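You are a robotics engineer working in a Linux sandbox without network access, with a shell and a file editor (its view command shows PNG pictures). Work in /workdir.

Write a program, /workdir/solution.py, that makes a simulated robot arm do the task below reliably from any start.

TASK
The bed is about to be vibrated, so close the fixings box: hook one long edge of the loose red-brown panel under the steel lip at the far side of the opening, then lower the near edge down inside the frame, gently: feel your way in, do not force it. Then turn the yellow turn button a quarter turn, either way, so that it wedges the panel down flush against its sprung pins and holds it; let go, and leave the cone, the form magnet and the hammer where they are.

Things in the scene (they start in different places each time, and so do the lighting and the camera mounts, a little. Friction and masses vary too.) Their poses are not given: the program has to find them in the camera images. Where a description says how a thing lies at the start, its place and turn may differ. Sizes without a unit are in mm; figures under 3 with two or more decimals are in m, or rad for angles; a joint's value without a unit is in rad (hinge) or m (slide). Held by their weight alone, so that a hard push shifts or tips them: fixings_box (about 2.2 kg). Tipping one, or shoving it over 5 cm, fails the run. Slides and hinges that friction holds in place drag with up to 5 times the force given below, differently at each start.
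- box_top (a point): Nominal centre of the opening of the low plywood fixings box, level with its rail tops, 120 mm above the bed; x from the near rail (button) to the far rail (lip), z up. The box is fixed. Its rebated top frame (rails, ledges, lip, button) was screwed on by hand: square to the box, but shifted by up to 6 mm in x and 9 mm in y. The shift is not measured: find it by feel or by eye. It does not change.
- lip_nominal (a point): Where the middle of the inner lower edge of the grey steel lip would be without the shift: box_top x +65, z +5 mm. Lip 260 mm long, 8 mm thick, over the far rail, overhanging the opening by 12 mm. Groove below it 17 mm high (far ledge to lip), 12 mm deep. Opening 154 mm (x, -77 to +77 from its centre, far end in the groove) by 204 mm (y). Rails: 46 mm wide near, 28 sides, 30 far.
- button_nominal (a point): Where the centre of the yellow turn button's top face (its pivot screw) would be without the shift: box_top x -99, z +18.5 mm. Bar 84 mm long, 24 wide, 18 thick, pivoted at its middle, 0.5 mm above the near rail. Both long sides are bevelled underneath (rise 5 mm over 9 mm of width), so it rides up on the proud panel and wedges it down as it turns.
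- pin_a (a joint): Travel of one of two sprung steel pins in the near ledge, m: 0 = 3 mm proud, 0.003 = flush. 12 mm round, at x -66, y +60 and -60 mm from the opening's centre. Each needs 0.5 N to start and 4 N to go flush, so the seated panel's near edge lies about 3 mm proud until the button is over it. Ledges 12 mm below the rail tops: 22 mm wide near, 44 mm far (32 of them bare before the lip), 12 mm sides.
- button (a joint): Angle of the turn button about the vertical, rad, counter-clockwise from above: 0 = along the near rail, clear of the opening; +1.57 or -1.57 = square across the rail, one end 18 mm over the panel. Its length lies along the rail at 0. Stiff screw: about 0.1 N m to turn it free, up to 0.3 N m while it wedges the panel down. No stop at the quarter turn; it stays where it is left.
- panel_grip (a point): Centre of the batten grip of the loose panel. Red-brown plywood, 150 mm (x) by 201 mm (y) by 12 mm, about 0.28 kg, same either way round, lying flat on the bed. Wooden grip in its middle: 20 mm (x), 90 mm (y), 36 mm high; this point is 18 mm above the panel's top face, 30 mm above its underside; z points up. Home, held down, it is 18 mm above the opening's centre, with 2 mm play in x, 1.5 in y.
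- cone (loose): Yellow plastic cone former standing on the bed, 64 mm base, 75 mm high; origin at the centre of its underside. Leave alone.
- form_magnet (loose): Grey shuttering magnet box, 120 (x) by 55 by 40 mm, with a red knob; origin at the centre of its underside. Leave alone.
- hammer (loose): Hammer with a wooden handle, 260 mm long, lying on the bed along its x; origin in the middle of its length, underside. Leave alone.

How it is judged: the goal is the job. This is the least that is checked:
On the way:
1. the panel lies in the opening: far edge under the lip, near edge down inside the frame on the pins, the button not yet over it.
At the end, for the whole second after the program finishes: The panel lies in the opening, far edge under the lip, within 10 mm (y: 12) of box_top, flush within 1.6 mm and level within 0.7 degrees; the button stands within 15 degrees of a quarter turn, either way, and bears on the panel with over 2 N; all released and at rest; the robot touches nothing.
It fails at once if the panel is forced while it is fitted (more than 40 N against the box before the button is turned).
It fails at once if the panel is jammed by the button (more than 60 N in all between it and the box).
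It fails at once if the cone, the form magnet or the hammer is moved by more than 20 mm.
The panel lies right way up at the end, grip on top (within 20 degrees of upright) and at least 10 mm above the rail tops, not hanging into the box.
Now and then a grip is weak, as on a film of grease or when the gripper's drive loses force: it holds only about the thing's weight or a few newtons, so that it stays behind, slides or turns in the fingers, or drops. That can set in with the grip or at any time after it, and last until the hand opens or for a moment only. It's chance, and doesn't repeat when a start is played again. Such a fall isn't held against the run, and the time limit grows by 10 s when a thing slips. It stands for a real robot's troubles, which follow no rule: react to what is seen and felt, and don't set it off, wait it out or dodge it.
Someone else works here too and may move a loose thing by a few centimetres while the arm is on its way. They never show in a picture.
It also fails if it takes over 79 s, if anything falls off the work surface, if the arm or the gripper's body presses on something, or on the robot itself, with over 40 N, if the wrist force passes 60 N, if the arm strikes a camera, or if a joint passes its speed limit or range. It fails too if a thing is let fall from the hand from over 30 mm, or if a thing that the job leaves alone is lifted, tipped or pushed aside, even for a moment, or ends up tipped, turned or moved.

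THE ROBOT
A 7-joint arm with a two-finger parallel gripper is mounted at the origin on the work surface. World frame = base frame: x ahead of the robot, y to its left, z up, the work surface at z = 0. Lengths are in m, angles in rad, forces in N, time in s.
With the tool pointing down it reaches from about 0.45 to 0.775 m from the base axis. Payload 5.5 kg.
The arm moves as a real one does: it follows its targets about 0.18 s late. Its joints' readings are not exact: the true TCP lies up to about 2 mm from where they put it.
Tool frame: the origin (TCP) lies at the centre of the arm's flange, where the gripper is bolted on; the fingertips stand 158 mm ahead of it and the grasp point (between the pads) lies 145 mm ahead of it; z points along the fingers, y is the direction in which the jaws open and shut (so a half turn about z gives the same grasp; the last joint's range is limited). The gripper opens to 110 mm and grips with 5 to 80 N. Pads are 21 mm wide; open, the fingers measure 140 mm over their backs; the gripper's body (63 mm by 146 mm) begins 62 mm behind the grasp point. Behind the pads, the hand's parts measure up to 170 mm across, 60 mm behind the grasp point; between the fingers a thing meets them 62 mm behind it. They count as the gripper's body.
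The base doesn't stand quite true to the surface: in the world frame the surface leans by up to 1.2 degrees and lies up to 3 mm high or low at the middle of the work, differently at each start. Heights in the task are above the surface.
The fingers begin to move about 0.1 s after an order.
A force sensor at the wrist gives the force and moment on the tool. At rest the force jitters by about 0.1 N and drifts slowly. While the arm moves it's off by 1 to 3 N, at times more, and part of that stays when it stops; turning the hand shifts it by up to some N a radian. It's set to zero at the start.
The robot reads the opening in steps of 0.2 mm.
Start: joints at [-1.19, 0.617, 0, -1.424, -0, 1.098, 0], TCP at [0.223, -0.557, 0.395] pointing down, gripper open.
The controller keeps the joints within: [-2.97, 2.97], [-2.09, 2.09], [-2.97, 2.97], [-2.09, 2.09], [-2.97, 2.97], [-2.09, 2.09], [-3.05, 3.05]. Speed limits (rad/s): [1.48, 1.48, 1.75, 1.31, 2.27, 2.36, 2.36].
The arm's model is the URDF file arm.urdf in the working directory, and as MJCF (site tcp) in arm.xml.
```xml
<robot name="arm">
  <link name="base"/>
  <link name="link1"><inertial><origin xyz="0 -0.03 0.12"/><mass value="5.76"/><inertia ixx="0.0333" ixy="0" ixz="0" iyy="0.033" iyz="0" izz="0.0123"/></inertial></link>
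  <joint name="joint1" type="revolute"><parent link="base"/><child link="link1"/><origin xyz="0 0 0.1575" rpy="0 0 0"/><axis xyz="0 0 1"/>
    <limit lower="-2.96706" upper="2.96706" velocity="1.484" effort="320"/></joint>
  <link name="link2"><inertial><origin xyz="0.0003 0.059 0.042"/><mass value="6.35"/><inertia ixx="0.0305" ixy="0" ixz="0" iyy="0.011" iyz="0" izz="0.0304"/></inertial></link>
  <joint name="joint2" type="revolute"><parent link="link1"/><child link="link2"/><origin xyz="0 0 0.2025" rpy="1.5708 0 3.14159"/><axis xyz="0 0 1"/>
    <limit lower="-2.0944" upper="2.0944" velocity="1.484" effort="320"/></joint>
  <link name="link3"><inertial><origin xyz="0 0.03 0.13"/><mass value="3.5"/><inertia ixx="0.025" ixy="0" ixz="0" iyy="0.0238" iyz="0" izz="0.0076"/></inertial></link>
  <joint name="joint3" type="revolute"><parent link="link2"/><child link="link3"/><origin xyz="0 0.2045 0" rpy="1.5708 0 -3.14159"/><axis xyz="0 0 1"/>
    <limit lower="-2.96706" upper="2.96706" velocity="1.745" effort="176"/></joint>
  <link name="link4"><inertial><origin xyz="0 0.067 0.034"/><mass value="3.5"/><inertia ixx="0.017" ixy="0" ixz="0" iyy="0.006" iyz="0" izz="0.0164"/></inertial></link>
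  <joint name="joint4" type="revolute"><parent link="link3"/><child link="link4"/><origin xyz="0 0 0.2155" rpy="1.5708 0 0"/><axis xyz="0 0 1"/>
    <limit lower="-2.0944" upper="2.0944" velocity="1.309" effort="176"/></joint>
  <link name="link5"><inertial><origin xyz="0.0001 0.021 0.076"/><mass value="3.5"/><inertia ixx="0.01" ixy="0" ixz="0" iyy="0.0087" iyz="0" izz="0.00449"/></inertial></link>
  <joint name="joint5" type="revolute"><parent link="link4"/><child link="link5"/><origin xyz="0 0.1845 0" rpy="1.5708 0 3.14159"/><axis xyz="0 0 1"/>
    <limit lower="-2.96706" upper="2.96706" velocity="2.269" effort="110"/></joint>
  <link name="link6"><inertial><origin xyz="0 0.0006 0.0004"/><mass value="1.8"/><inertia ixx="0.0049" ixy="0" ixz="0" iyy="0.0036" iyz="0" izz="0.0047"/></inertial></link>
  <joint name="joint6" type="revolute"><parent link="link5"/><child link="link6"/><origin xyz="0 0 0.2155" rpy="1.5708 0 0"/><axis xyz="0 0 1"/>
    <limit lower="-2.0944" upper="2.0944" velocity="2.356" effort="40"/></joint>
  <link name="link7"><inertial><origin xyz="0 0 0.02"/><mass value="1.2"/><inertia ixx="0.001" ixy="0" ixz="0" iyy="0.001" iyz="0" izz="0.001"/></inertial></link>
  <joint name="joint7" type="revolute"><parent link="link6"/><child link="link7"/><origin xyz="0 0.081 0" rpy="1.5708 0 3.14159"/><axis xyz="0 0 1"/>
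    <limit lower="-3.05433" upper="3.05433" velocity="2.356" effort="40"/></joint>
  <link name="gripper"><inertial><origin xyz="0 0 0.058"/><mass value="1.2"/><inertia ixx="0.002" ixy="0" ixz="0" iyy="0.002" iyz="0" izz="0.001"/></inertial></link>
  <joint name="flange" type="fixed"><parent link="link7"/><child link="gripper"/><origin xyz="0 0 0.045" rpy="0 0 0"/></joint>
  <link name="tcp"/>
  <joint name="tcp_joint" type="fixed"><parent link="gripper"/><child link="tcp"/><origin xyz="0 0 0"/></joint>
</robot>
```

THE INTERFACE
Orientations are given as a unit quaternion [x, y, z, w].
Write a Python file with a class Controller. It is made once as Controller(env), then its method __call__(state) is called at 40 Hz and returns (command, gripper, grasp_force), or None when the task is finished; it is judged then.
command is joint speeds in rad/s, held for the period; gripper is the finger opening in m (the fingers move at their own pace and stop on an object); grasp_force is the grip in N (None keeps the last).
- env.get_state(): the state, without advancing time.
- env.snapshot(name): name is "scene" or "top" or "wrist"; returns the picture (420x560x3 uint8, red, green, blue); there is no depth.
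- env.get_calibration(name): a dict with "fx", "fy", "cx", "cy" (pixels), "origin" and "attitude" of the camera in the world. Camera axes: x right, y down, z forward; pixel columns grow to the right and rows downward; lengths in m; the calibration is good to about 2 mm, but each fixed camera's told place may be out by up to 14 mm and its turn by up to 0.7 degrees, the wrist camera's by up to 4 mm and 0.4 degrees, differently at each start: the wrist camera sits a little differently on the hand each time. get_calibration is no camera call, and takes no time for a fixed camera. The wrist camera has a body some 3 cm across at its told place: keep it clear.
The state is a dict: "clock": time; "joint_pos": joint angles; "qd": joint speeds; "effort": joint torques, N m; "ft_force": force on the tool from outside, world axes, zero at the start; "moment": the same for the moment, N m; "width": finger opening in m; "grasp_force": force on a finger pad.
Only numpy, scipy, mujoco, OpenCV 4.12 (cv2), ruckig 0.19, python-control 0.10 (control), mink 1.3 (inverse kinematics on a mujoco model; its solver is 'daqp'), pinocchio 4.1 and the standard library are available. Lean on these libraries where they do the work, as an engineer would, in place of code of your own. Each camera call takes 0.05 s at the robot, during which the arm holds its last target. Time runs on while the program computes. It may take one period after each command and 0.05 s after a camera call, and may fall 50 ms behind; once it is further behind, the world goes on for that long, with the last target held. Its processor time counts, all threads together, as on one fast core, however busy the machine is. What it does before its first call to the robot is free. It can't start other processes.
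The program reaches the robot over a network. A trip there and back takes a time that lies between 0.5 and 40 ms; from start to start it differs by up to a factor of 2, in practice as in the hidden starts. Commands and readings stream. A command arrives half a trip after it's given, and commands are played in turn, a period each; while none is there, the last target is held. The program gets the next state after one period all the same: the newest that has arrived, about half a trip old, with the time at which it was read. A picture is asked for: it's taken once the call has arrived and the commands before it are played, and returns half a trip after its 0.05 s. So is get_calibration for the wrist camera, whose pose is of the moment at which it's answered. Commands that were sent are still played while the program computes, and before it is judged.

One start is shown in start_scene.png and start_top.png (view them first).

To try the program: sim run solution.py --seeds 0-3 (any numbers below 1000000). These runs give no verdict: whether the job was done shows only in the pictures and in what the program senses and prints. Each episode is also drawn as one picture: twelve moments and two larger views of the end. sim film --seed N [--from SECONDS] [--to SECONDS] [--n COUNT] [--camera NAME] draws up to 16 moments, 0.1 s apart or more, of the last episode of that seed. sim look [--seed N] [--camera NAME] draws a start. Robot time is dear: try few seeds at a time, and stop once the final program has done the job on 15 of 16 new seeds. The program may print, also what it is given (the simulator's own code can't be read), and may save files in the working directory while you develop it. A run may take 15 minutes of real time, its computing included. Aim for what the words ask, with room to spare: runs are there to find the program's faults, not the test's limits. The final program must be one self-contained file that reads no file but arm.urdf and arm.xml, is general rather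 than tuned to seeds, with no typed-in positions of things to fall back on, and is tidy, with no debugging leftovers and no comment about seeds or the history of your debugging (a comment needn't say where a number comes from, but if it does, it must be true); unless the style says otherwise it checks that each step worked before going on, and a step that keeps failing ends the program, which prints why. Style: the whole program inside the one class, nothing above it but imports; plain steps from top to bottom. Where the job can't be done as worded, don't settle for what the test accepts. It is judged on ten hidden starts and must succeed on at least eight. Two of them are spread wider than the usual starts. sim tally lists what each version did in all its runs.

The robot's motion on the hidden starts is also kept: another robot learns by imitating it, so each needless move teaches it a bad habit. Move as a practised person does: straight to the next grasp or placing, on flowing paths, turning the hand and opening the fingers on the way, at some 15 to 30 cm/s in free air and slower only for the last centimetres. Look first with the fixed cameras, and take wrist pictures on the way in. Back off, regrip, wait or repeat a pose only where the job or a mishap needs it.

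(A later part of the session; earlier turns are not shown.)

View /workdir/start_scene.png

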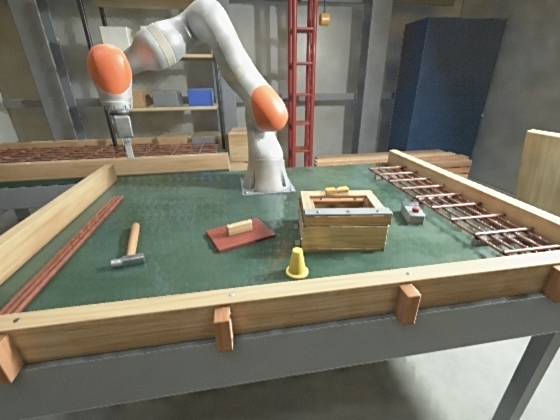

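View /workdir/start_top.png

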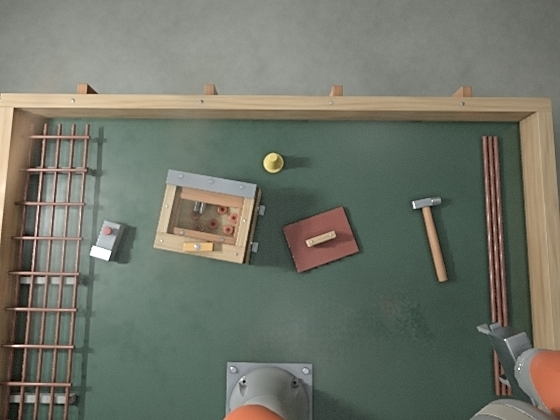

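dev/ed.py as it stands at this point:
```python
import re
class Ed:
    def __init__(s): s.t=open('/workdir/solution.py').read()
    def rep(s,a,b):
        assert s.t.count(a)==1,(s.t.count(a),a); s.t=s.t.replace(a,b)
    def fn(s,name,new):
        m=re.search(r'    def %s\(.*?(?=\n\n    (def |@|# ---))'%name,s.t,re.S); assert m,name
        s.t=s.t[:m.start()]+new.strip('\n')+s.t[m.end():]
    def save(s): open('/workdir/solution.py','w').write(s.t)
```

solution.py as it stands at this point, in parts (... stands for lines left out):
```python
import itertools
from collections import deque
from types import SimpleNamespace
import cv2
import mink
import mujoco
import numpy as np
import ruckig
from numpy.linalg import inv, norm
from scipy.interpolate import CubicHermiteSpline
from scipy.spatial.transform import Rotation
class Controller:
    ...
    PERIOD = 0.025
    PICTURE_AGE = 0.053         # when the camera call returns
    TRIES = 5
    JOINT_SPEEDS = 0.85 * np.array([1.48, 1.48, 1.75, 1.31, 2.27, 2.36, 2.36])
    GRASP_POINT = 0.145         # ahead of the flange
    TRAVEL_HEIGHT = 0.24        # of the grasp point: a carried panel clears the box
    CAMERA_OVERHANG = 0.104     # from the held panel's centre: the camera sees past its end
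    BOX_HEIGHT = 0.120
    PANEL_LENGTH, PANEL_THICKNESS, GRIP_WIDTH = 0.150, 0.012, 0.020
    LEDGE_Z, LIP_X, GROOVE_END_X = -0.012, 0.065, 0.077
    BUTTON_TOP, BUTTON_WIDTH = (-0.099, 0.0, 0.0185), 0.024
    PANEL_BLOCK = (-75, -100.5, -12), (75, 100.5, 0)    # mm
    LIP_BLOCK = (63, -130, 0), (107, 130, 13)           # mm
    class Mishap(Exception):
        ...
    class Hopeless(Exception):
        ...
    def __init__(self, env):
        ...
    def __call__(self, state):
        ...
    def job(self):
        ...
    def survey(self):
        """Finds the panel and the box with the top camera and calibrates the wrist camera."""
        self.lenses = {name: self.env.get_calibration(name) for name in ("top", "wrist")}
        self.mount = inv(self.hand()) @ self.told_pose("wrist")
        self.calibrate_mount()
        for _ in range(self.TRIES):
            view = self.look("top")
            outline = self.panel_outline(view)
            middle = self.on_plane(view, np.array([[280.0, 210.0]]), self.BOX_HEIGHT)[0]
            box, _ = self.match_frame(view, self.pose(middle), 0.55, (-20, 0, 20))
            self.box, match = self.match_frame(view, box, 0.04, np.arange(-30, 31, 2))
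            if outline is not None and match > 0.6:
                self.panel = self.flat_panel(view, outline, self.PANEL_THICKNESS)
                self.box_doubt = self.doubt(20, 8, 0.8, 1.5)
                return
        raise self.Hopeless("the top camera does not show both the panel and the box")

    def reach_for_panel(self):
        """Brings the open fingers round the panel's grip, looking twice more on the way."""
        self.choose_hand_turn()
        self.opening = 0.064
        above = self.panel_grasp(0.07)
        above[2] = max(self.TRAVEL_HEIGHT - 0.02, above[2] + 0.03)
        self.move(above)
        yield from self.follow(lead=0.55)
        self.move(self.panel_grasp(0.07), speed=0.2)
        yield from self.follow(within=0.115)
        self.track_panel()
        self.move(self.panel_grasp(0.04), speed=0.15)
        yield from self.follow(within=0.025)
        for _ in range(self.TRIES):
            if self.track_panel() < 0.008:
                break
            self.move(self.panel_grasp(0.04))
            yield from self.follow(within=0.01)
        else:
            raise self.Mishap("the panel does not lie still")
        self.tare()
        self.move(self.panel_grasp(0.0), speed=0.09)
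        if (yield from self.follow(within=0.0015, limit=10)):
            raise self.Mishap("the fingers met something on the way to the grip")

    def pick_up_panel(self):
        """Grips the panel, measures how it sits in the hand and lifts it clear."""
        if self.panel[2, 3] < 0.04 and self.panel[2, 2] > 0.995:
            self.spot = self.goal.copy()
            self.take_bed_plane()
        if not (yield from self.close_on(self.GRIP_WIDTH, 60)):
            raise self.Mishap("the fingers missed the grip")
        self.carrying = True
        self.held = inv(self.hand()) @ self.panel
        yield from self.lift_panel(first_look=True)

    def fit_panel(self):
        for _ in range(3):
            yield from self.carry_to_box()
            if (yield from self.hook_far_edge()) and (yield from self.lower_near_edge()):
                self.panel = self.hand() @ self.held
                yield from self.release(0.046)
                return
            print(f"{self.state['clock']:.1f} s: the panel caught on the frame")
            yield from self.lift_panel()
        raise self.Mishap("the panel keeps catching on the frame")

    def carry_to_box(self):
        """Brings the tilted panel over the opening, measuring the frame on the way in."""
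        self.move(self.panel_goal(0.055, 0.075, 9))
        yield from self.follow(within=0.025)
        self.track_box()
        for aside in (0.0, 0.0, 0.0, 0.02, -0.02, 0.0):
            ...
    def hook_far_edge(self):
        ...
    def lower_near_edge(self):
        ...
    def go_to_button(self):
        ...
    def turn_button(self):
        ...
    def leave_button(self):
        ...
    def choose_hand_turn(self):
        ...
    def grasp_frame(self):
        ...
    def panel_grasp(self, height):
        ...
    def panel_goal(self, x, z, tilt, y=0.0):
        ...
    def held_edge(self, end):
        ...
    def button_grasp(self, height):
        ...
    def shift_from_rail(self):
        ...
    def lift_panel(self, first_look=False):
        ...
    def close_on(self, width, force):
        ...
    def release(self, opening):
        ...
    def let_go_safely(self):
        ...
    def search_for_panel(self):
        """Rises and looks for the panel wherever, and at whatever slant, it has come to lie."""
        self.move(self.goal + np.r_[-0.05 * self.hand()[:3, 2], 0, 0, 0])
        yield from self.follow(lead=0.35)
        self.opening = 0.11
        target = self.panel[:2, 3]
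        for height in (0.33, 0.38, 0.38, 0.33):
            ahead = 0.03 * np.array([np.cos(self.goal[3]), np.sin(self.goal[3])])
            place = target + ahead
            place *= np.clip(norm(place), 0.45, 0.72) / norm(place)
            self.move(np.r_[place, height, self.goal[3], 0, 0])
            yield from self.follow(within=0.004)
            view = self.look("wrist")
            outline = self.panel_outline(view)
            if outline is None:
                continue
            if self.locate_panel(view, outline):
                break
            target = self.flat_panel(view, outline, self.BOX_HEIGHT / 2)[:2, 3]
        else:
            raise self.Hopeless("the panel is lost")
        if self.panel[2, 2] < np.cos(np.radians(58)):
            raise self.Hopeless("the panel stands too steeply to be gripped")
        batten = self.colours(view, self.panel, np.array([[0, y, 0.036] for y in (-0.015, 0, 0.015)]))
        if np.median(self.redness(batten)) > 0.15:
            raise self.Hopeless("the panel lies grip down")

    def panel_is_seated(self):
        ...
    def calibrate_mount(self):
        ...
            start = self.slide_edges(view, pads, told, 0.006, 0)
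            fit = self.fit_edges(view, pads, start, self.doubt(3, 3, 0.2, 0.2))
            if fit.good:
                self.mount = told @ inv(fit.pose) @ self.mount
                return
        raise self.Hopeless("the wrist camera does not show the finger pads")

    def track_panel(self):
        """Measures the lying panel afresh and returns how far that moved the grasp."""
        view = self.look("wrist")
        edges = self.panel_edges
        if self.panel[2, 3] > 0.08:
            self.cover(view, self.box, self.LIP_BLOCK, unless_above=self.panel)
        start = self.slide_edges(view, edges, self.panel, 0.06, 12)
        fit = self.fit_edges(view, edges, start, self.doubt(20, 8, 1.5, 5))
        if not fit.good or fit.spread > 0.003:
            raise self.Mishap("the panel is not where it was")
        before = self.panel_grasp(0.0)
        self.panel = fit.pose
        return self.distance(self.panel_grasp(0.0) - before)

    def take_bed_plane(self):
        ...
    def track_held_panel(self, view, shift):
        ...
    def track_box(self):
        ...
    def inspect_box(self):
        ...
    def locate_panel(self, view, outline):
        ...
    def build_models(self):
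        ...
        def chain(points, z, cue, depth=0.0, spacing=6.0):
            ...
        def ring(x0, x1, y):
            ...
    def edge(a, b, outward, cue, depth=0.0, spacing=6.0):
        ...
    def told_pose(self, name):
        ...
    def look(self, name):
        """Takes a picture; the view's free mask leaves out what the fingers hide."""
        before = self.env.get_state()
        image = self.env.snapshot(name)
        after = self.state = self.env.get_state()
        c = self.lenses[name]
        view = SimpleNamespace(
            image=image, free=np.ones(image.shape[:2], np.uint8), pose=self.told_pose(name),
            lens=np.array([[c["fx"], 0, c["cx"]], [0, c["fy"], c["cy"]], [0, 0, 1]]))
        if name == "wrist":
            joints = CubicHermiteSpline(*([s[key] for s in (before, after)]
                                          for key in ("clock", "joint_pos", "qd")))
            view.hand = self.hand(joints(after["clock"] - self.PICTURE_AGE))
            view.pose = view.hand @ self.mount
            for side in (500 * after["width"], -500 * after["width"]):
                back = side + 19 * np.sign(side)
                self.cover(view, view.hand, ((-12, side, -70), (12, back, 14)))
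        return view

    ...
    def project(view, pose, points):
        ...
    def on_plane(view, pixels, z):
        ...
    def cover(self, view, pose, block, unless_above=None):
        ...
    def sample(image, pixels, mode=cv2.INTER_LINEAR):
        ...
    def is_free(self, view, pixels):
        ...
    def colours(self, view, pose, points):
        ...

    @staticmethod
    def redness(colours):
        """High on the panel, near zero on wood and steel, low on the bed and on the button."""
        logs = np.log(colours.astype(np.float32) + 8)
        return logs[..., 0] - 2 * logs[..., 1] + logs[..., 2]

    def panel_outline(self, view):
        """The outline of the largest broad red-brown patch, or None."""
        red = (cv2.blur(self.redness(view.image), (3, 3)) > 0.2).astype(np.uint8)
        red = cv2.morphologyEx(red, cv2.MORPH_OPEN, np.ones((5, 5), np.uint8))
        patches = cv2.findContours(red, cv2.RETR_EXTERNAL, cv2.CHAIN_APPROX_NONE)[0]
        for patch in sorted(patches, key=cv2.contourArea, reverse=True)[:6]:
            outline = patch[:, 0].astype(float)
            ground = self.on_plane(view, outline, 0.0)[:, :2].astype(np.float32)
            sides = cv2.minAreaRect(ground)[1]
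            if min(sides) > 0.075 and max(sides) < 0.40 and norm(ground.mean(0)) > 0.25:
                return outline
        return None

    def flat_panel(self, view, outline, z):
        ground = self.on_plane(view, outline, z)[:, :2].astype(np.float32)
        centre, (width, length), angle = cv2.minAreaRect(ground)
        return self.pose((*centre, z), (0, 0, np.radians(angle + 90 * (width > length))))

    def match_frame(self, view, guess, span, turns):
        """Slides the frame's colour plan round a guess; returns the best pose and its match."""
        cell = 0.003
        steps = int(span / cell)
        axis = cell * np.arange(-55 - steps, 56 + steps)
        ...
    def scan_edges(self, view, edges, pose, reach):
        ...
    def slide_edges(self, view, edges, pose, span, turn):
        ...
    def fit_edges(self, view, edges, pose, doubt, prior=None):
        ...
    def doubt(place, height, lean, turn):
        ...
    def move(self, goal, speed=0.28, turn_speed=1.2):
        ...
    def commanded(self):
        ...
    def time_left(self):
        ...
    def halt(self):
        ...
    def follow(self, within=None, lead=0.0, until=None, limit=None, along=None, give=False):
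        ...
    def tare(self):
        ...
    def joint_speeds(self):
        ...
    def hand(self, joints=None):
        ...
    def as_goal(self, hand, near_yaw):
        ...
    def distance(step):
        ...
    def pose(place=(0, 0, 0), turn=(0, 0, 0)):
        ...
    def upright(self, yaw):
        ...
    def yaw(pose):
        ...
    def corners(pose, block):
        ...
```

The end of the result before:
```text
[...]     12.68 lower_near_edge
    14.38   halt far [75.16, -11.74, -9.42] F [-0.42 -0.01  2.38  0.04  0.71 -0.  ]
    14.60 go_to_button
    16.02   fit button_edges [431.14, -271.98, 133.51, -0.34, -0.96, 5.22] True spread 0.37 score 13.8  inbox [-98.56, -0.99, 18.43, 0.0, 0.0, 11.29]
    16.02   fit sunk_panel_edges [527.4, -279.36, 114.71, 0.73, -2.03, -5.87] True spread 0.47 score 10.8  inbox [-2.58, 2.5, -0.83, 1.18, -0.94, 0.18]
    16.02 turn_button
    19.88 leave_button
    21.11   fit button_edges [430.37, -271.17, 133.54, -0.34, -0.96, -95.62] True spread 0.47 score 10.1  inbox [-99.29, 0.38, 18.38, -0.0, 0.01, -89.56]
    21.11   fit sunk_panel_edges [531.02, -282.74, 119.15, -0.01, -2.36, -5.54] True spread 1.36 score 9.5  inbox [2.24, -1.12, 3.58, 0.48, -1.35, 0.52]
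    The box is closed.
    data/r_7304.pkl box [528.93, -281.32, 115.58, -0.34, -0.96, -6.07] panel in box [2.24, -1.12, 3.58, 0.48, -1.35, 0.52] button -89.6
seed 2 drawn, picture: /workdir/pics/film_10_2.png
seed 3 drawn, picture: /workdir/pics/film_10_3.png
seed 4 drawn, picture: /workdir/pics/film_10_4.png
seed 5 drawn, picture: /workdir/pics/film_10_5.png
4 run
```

```bash
cd /workdir; python dev/plot.py data/r_36583.pkl; python - <<'E'
import pickle,cv2,numpy as np,sys
sys.path.insert(0,'.')
from solution import Controller as C
import matplotlib; matplotlib.use('Agg'); import matplotlib.pyplot as plt
f,a=plt.subplots(4,3,figsize=(18,14))
for r,n in enumerate(['36583','7304','15392','70015']):
    D=pickle.load(open(f'data/r_{n}.pkl','rb')); V=[v for v in D['views'] if v.by in('lift_panel','carry_to_box')]
    T=np.linalg.inv(V[0].hand)@V[0].fits[0][2].pose
    for v,col in zip(V,'krgbc'):
        for k,(P,d) in enumerate([([(x,-100.5,0) for x in np.linspace(-40,40,60)],(0,1)),([(75,y,0) for y in np.linspace(-90,-30,60)],(1,0)),([(-75,y,0) for y in np.linspace(-90,-30,60)],(1,0))]):
            uv=C.project(v,v.hand@T,np.array(P)/1e3); s=np.arange(-8,8.1,.5)
            c=C.sample(v.image,uv[:,None]+s[:,None]*np.array(d)).astype(float).mean(0)
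            a[r,k].plot(s,c.mean(1),col); a[r,k].plot(s,100+100*C.redness(c),col+'--'); a[r,k].grid(True)
plt.tight_layout(); plt.savefig('m3.png',dpi=80)
E
```

View /workdir/m.png

View /workdir/m3.png

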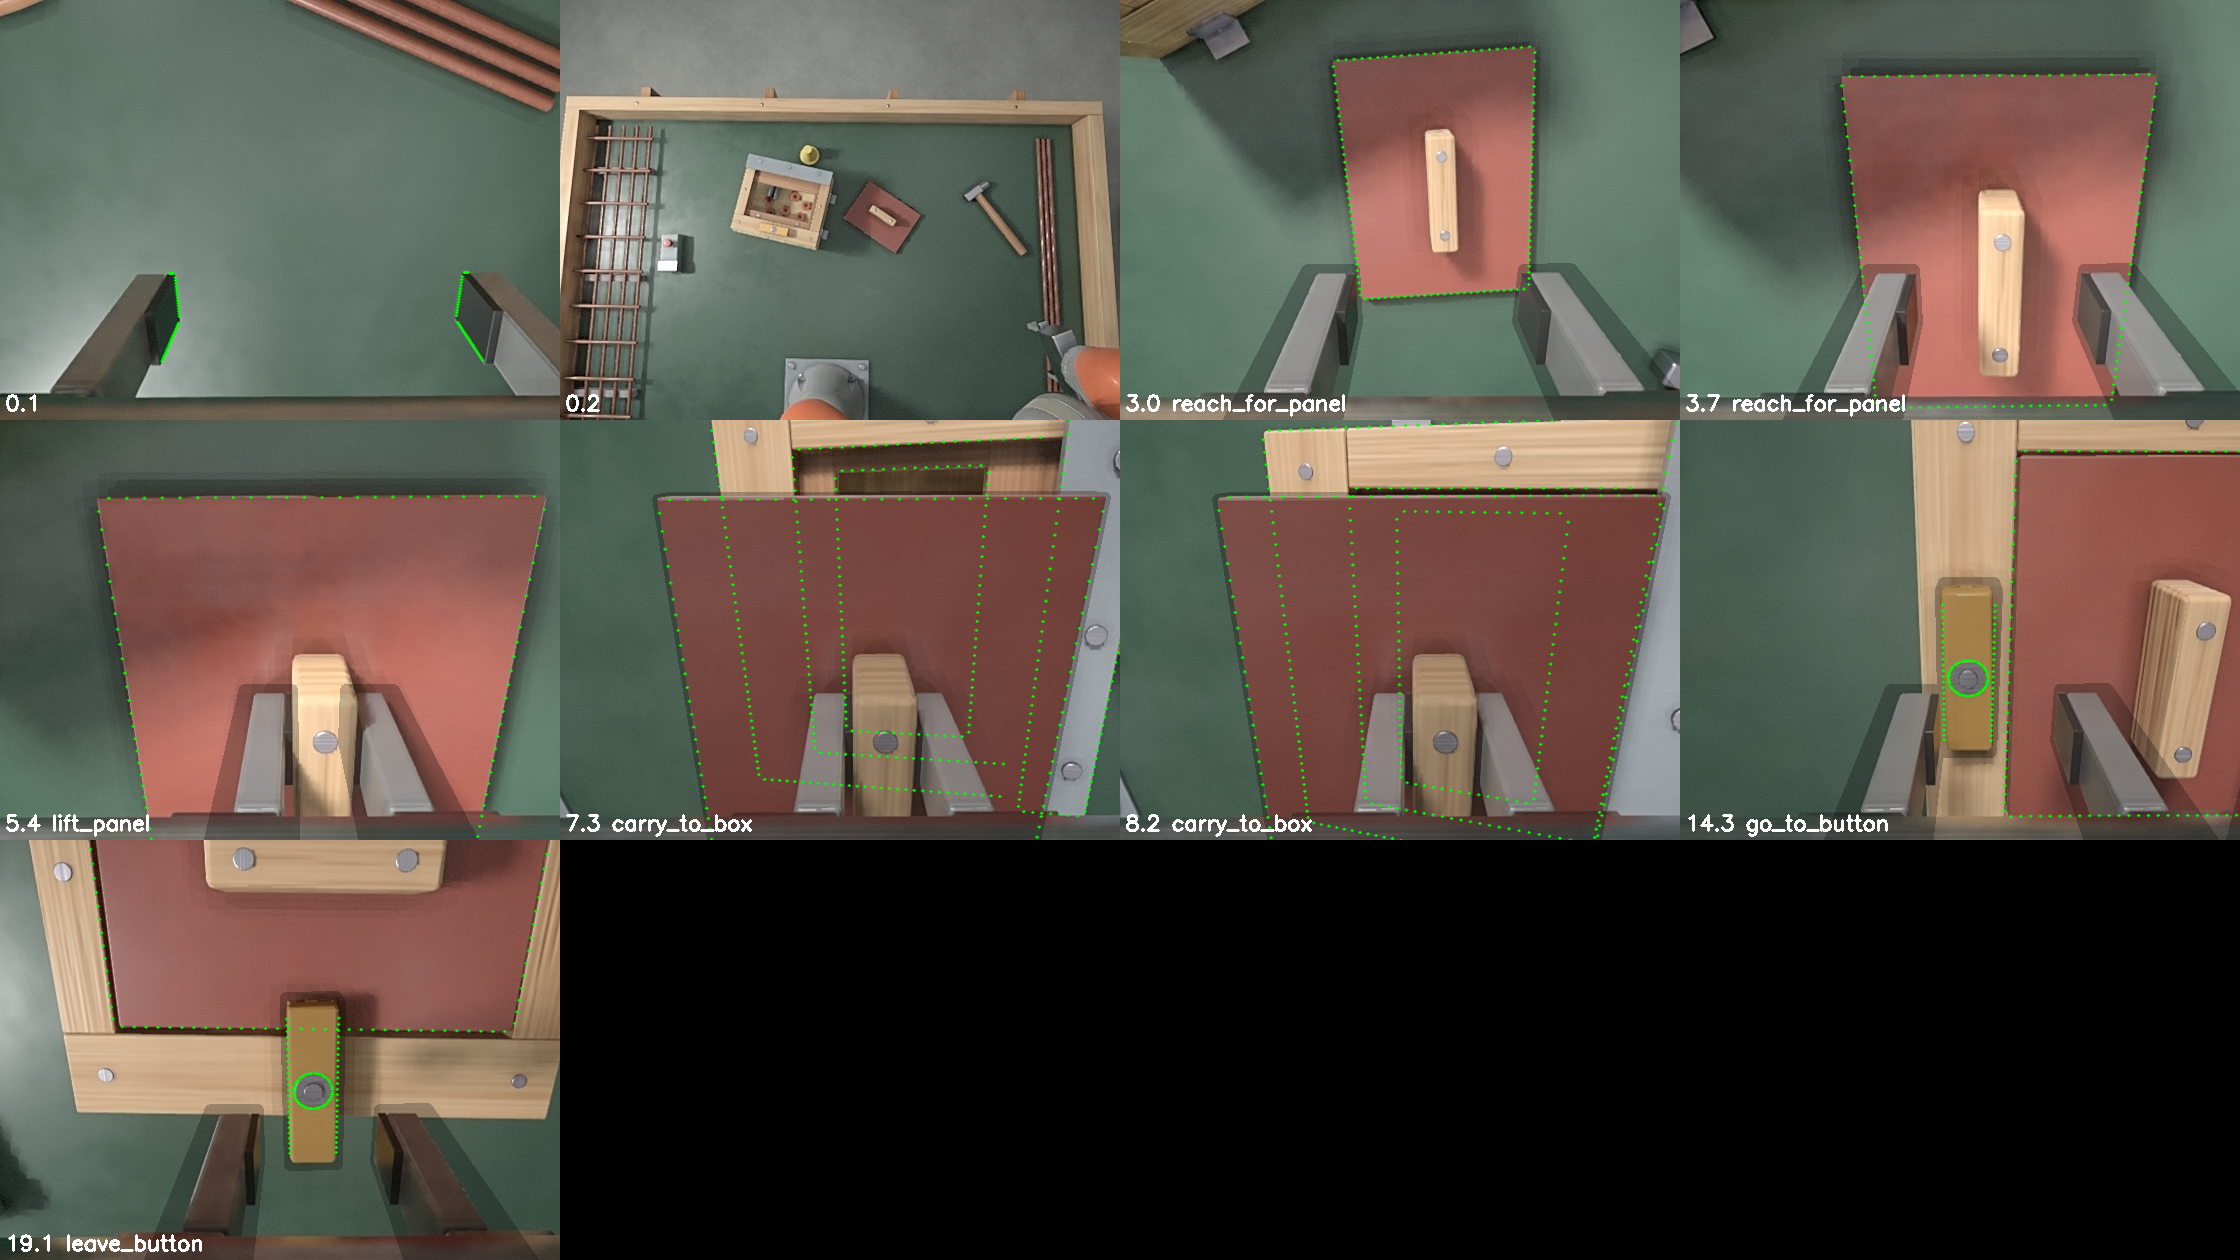

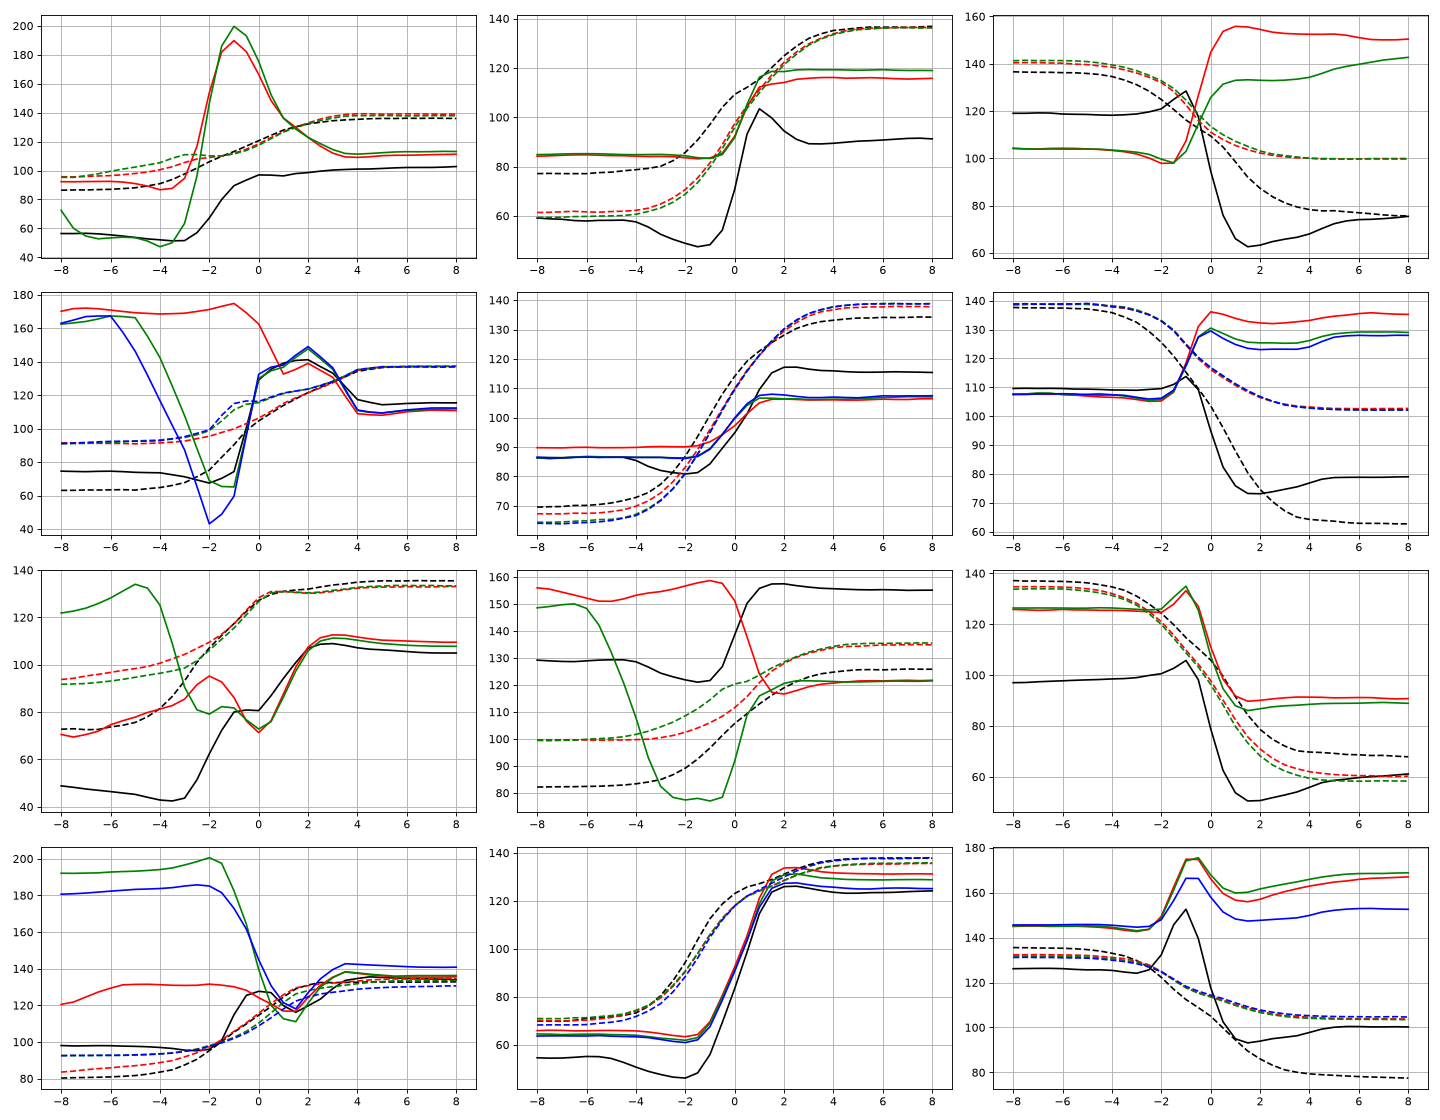

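```bash
cd /workdir; cat > dev/e2.py <<'E'
from ed import Ed
e=Ed()
e.rep('''                self.cover(view, view.hand, ((-12, side, -70), (12, back, 14)))
''','''                self.cover(view, view.hand, ((-12, side, -70), (12, back, 14)))
            self.cover(view, view.hand, ((-33, -85, -90), (33, 85, -60)))
''')
e.rep("what the fingers hide","what the hand hides")
e.rep("        self.track_panel()\n","        self.track_panel(lean=1.5)\n")
e.rep("if self.track_panel() <","if self.track_panel(lean=0.25) <")
e.rep('''def track_panel(self):
        """Measures the lying panel afresh and returns how far that moved the grasp."""''','''def track_panel(self, lean):
        """Measures the lying panel afresh, its lean being known to so many degrees, and returns
        how far that moved the grasp."""''')
e.rep("self.doubt(20, 8, 1.5, 5)","self.doubt(20, 8, lean, 5)")
e.fn('panel_outline','''
    def panel_outline(self, view):
        """The outline of the red-brown patch within reach that is most like the panel, or None."""
        red = (cv2.blur(self.redness(view.image), (3, 3)) > 0.18).astype(np.uint8)
        red = cv2.morphologyEx(red, cv2.MORPH_OPEN, np.ones((5, 5), np.uint8))
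        patches = cv2.findContours(red, cv2.RETR_EXTERNAL, cv2.CHAIN_APPROX_NONE)[0]
        best, least = None, np.inf
        for patch in sorted(patches, key=cv2.contourArea, reverse=True)[:10]:
            outline = patch[:, 0].astype(float)
            ground = self.on_plane(view, outline, 0.0)[:, :2].astype(np.float32)
            centre, sides, _ = cv2.minAreaRect(ground)
            if min(sides) > 0.07 and max(sides) < 0.42 and 0.3 < norm(centre) < 0.87:
                fill = cv2.contourArea(ground) / np.prod(sides)
                unlike = np.abs(np.log(np.sort(sides) / (0.150, 0.201))).sum() + 3 * (1 - fill)
                if unlike < least:
                    best, least = outline, unlike
        return best
''')
e.save()
E
(cd dev; python e2.py); cat > dev/t_top.py <<'E'
import sys,pickle,glob,cv2,numpy as np,time
sys.path.insert(0,'.')
from solution import Controller as C
from types import SimpleNamespace as NS
c=C.__new__(C); c.build_models(); cv2.setNumThreads(1)
v0=pickle.load(open('data/r_70015.pkl','rb'))['views'][1]; ims=[]
for i in [1,2,3,4,5,6]+list(range(9,int(sys.argv[1]))):
    im=cv2.imread(f'pics/look_{i}.png')[...,::-1].copy(); v=NS(image=im,free=np.ones((420,560),'u1'),pose=v0.pose,lens=v0.lens)
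    t=time.process_time(); o=c.panel_outline(v); P=c.flat_panel(v,o,.012)
    mid=c.on_plane(v,np.array([[280.,210]]),.12)[0]
    b,_=c.match_frame(v,c.pose(mid),.55,(-20,0,20)); b,m=c.match_frame(v,b,.04,np.arange(-30,31,2))
    s=cv2.minAreaRect(c.on_plane(v,o,.012)[:,:2].astype('f'))[1]
    print(i,np.round(P[:2,3],2),np.round(sorted(s),3),np.round(b[:2,3],2),round(np.degrees(c.yaw(b))),round(m,2),round(time.process_time()-t,2))
    for T,E in((P,c.panel_edges),(b,c.frame_edges)):
        for q in c.project(v,T,E[::2,:3]): im[int(q[1]),int(q[0])]=(0,255,255)
    ims.append(im[100:320,80:480,::-1])
cv2.imwrite('m.png',np.vstack([np.hstack(ims[i:i+5]) for i in range(0,30,5)]))
E
python dev/plot.py data/r_7304.pkl; cp m.png m3.png; python dev/t_top.py 33
```

View /workdir/m.png

View /workdir/m3.png

View /workdir/m2.png

```text
1 [0.51 0.16] [0.144 0.193] [ 0.56 -0.27] 12 0.87 0.21
2 [ 0.61 -0.25] [0.144 0.194] [0.49 0.29] -14 0.82 0.22
3 [0.63 0.05] [0.143 0.194] [ 0.52 -0.3 ] 0 0.85 0.22
4 [ 0.56 -0.16] [0.144 0.195] [0.61 0.13] -14 0.86 0.22
5 [0.64 0.12] [0.143 0.195] [ 0.53 -0.26] -6 0.84 0.21
6 [ 0.57 -0.14] [0.144 0.193] [0.55 0.31] -6 0.8 0.22
9 [0.58 0.16] [0.145 0.199] [ 0.51 -0.3 ] -10 0.84 0.22
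10 [ 0.56 -0.14] [0.146 0.196] [0.59 0.18] 6 0.83 0.21
11 [0.59 0.3 ] [0.141 0.191] [ 0.55 -0.13] 8 0.78 0.22
12 [ 0.6  -0.23] [0.144 0.193] [0.54 0.13] -12 0.88 0.23
13 [ 0.61 -0.08] [0.144 0.193] [0.46 0.31] -14 0.83 0.22
14 [0.49 0.33] [0.148 0.198] [ 0.5  -0.27] -10 0.85 0.23
15 [0.71 0.14] [0.142 0.191] [ 0.55 -0.09] -8 0.88 0.22
16 [0.51 0.32] [0.145 0.197] [ 0.55 -0.11] 8 0.88 0.22
17 [ 0.59 -0.28] [0.142 0.194] [0.55 0.26] -14 0.81 0.22
18 [0.53 0.23] [0.142 0.191] [ 0.61 -0.19] -4 0.89 0.22
19 [ 0.48 -0.24] [0.145 0.195] [0.57 0.29] -6 0.83 0.22
20 [0.6  0.23] [0.143 0.192] [ 0.58 -0.09] -14 0.87 0.22
21 [0.67 0.22] [0.142 0.191] [ 0.56 -0.25] -14 0.84 0.22
22 [0.52 0.33] [0.148 0.195] [ 0.48 -0.22] 0 0.84 0.22
23 [ 0.59 -0.14] [0.145 0.195] [0.57 0.25] -12 0.68 0.22
24 [0.57 0.25] [0.146 0.2  ] [ 0.59 -0.19] 4 0.83 0.23
25 [ 0.53 -0.12] [0.143 0.193] [0.52 0.21] -14 0.84 0.23
26 [0.46 0.18] [0.146 0.198] [ 0.49 -0.26] -2 0.85 0.23
27 [ 0.45 -0.25] [0.142 0.193] [0.49 0.23] -4 0.64 0.22
28 [ 0.52 -0.15] [0.145 0.193] [0.57 0.16] 4 0.86 0.22
29 [0.59 0.15] [0.146 0.195] [ 0.51 -0.19] -8 0.9 0.23
30 [ 0.47 -0.09] [0.143 0.196] [0.48 0.27] -14 0.83 0.22
31 [ 0.57 -0.3 ] [0.148 0.196] [0.51 0.21] -6 0.84 0.23
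32 [ 0.49 -0.18] [0.146 0.199] [0.49 0.17] 4 0.85 0.23
```

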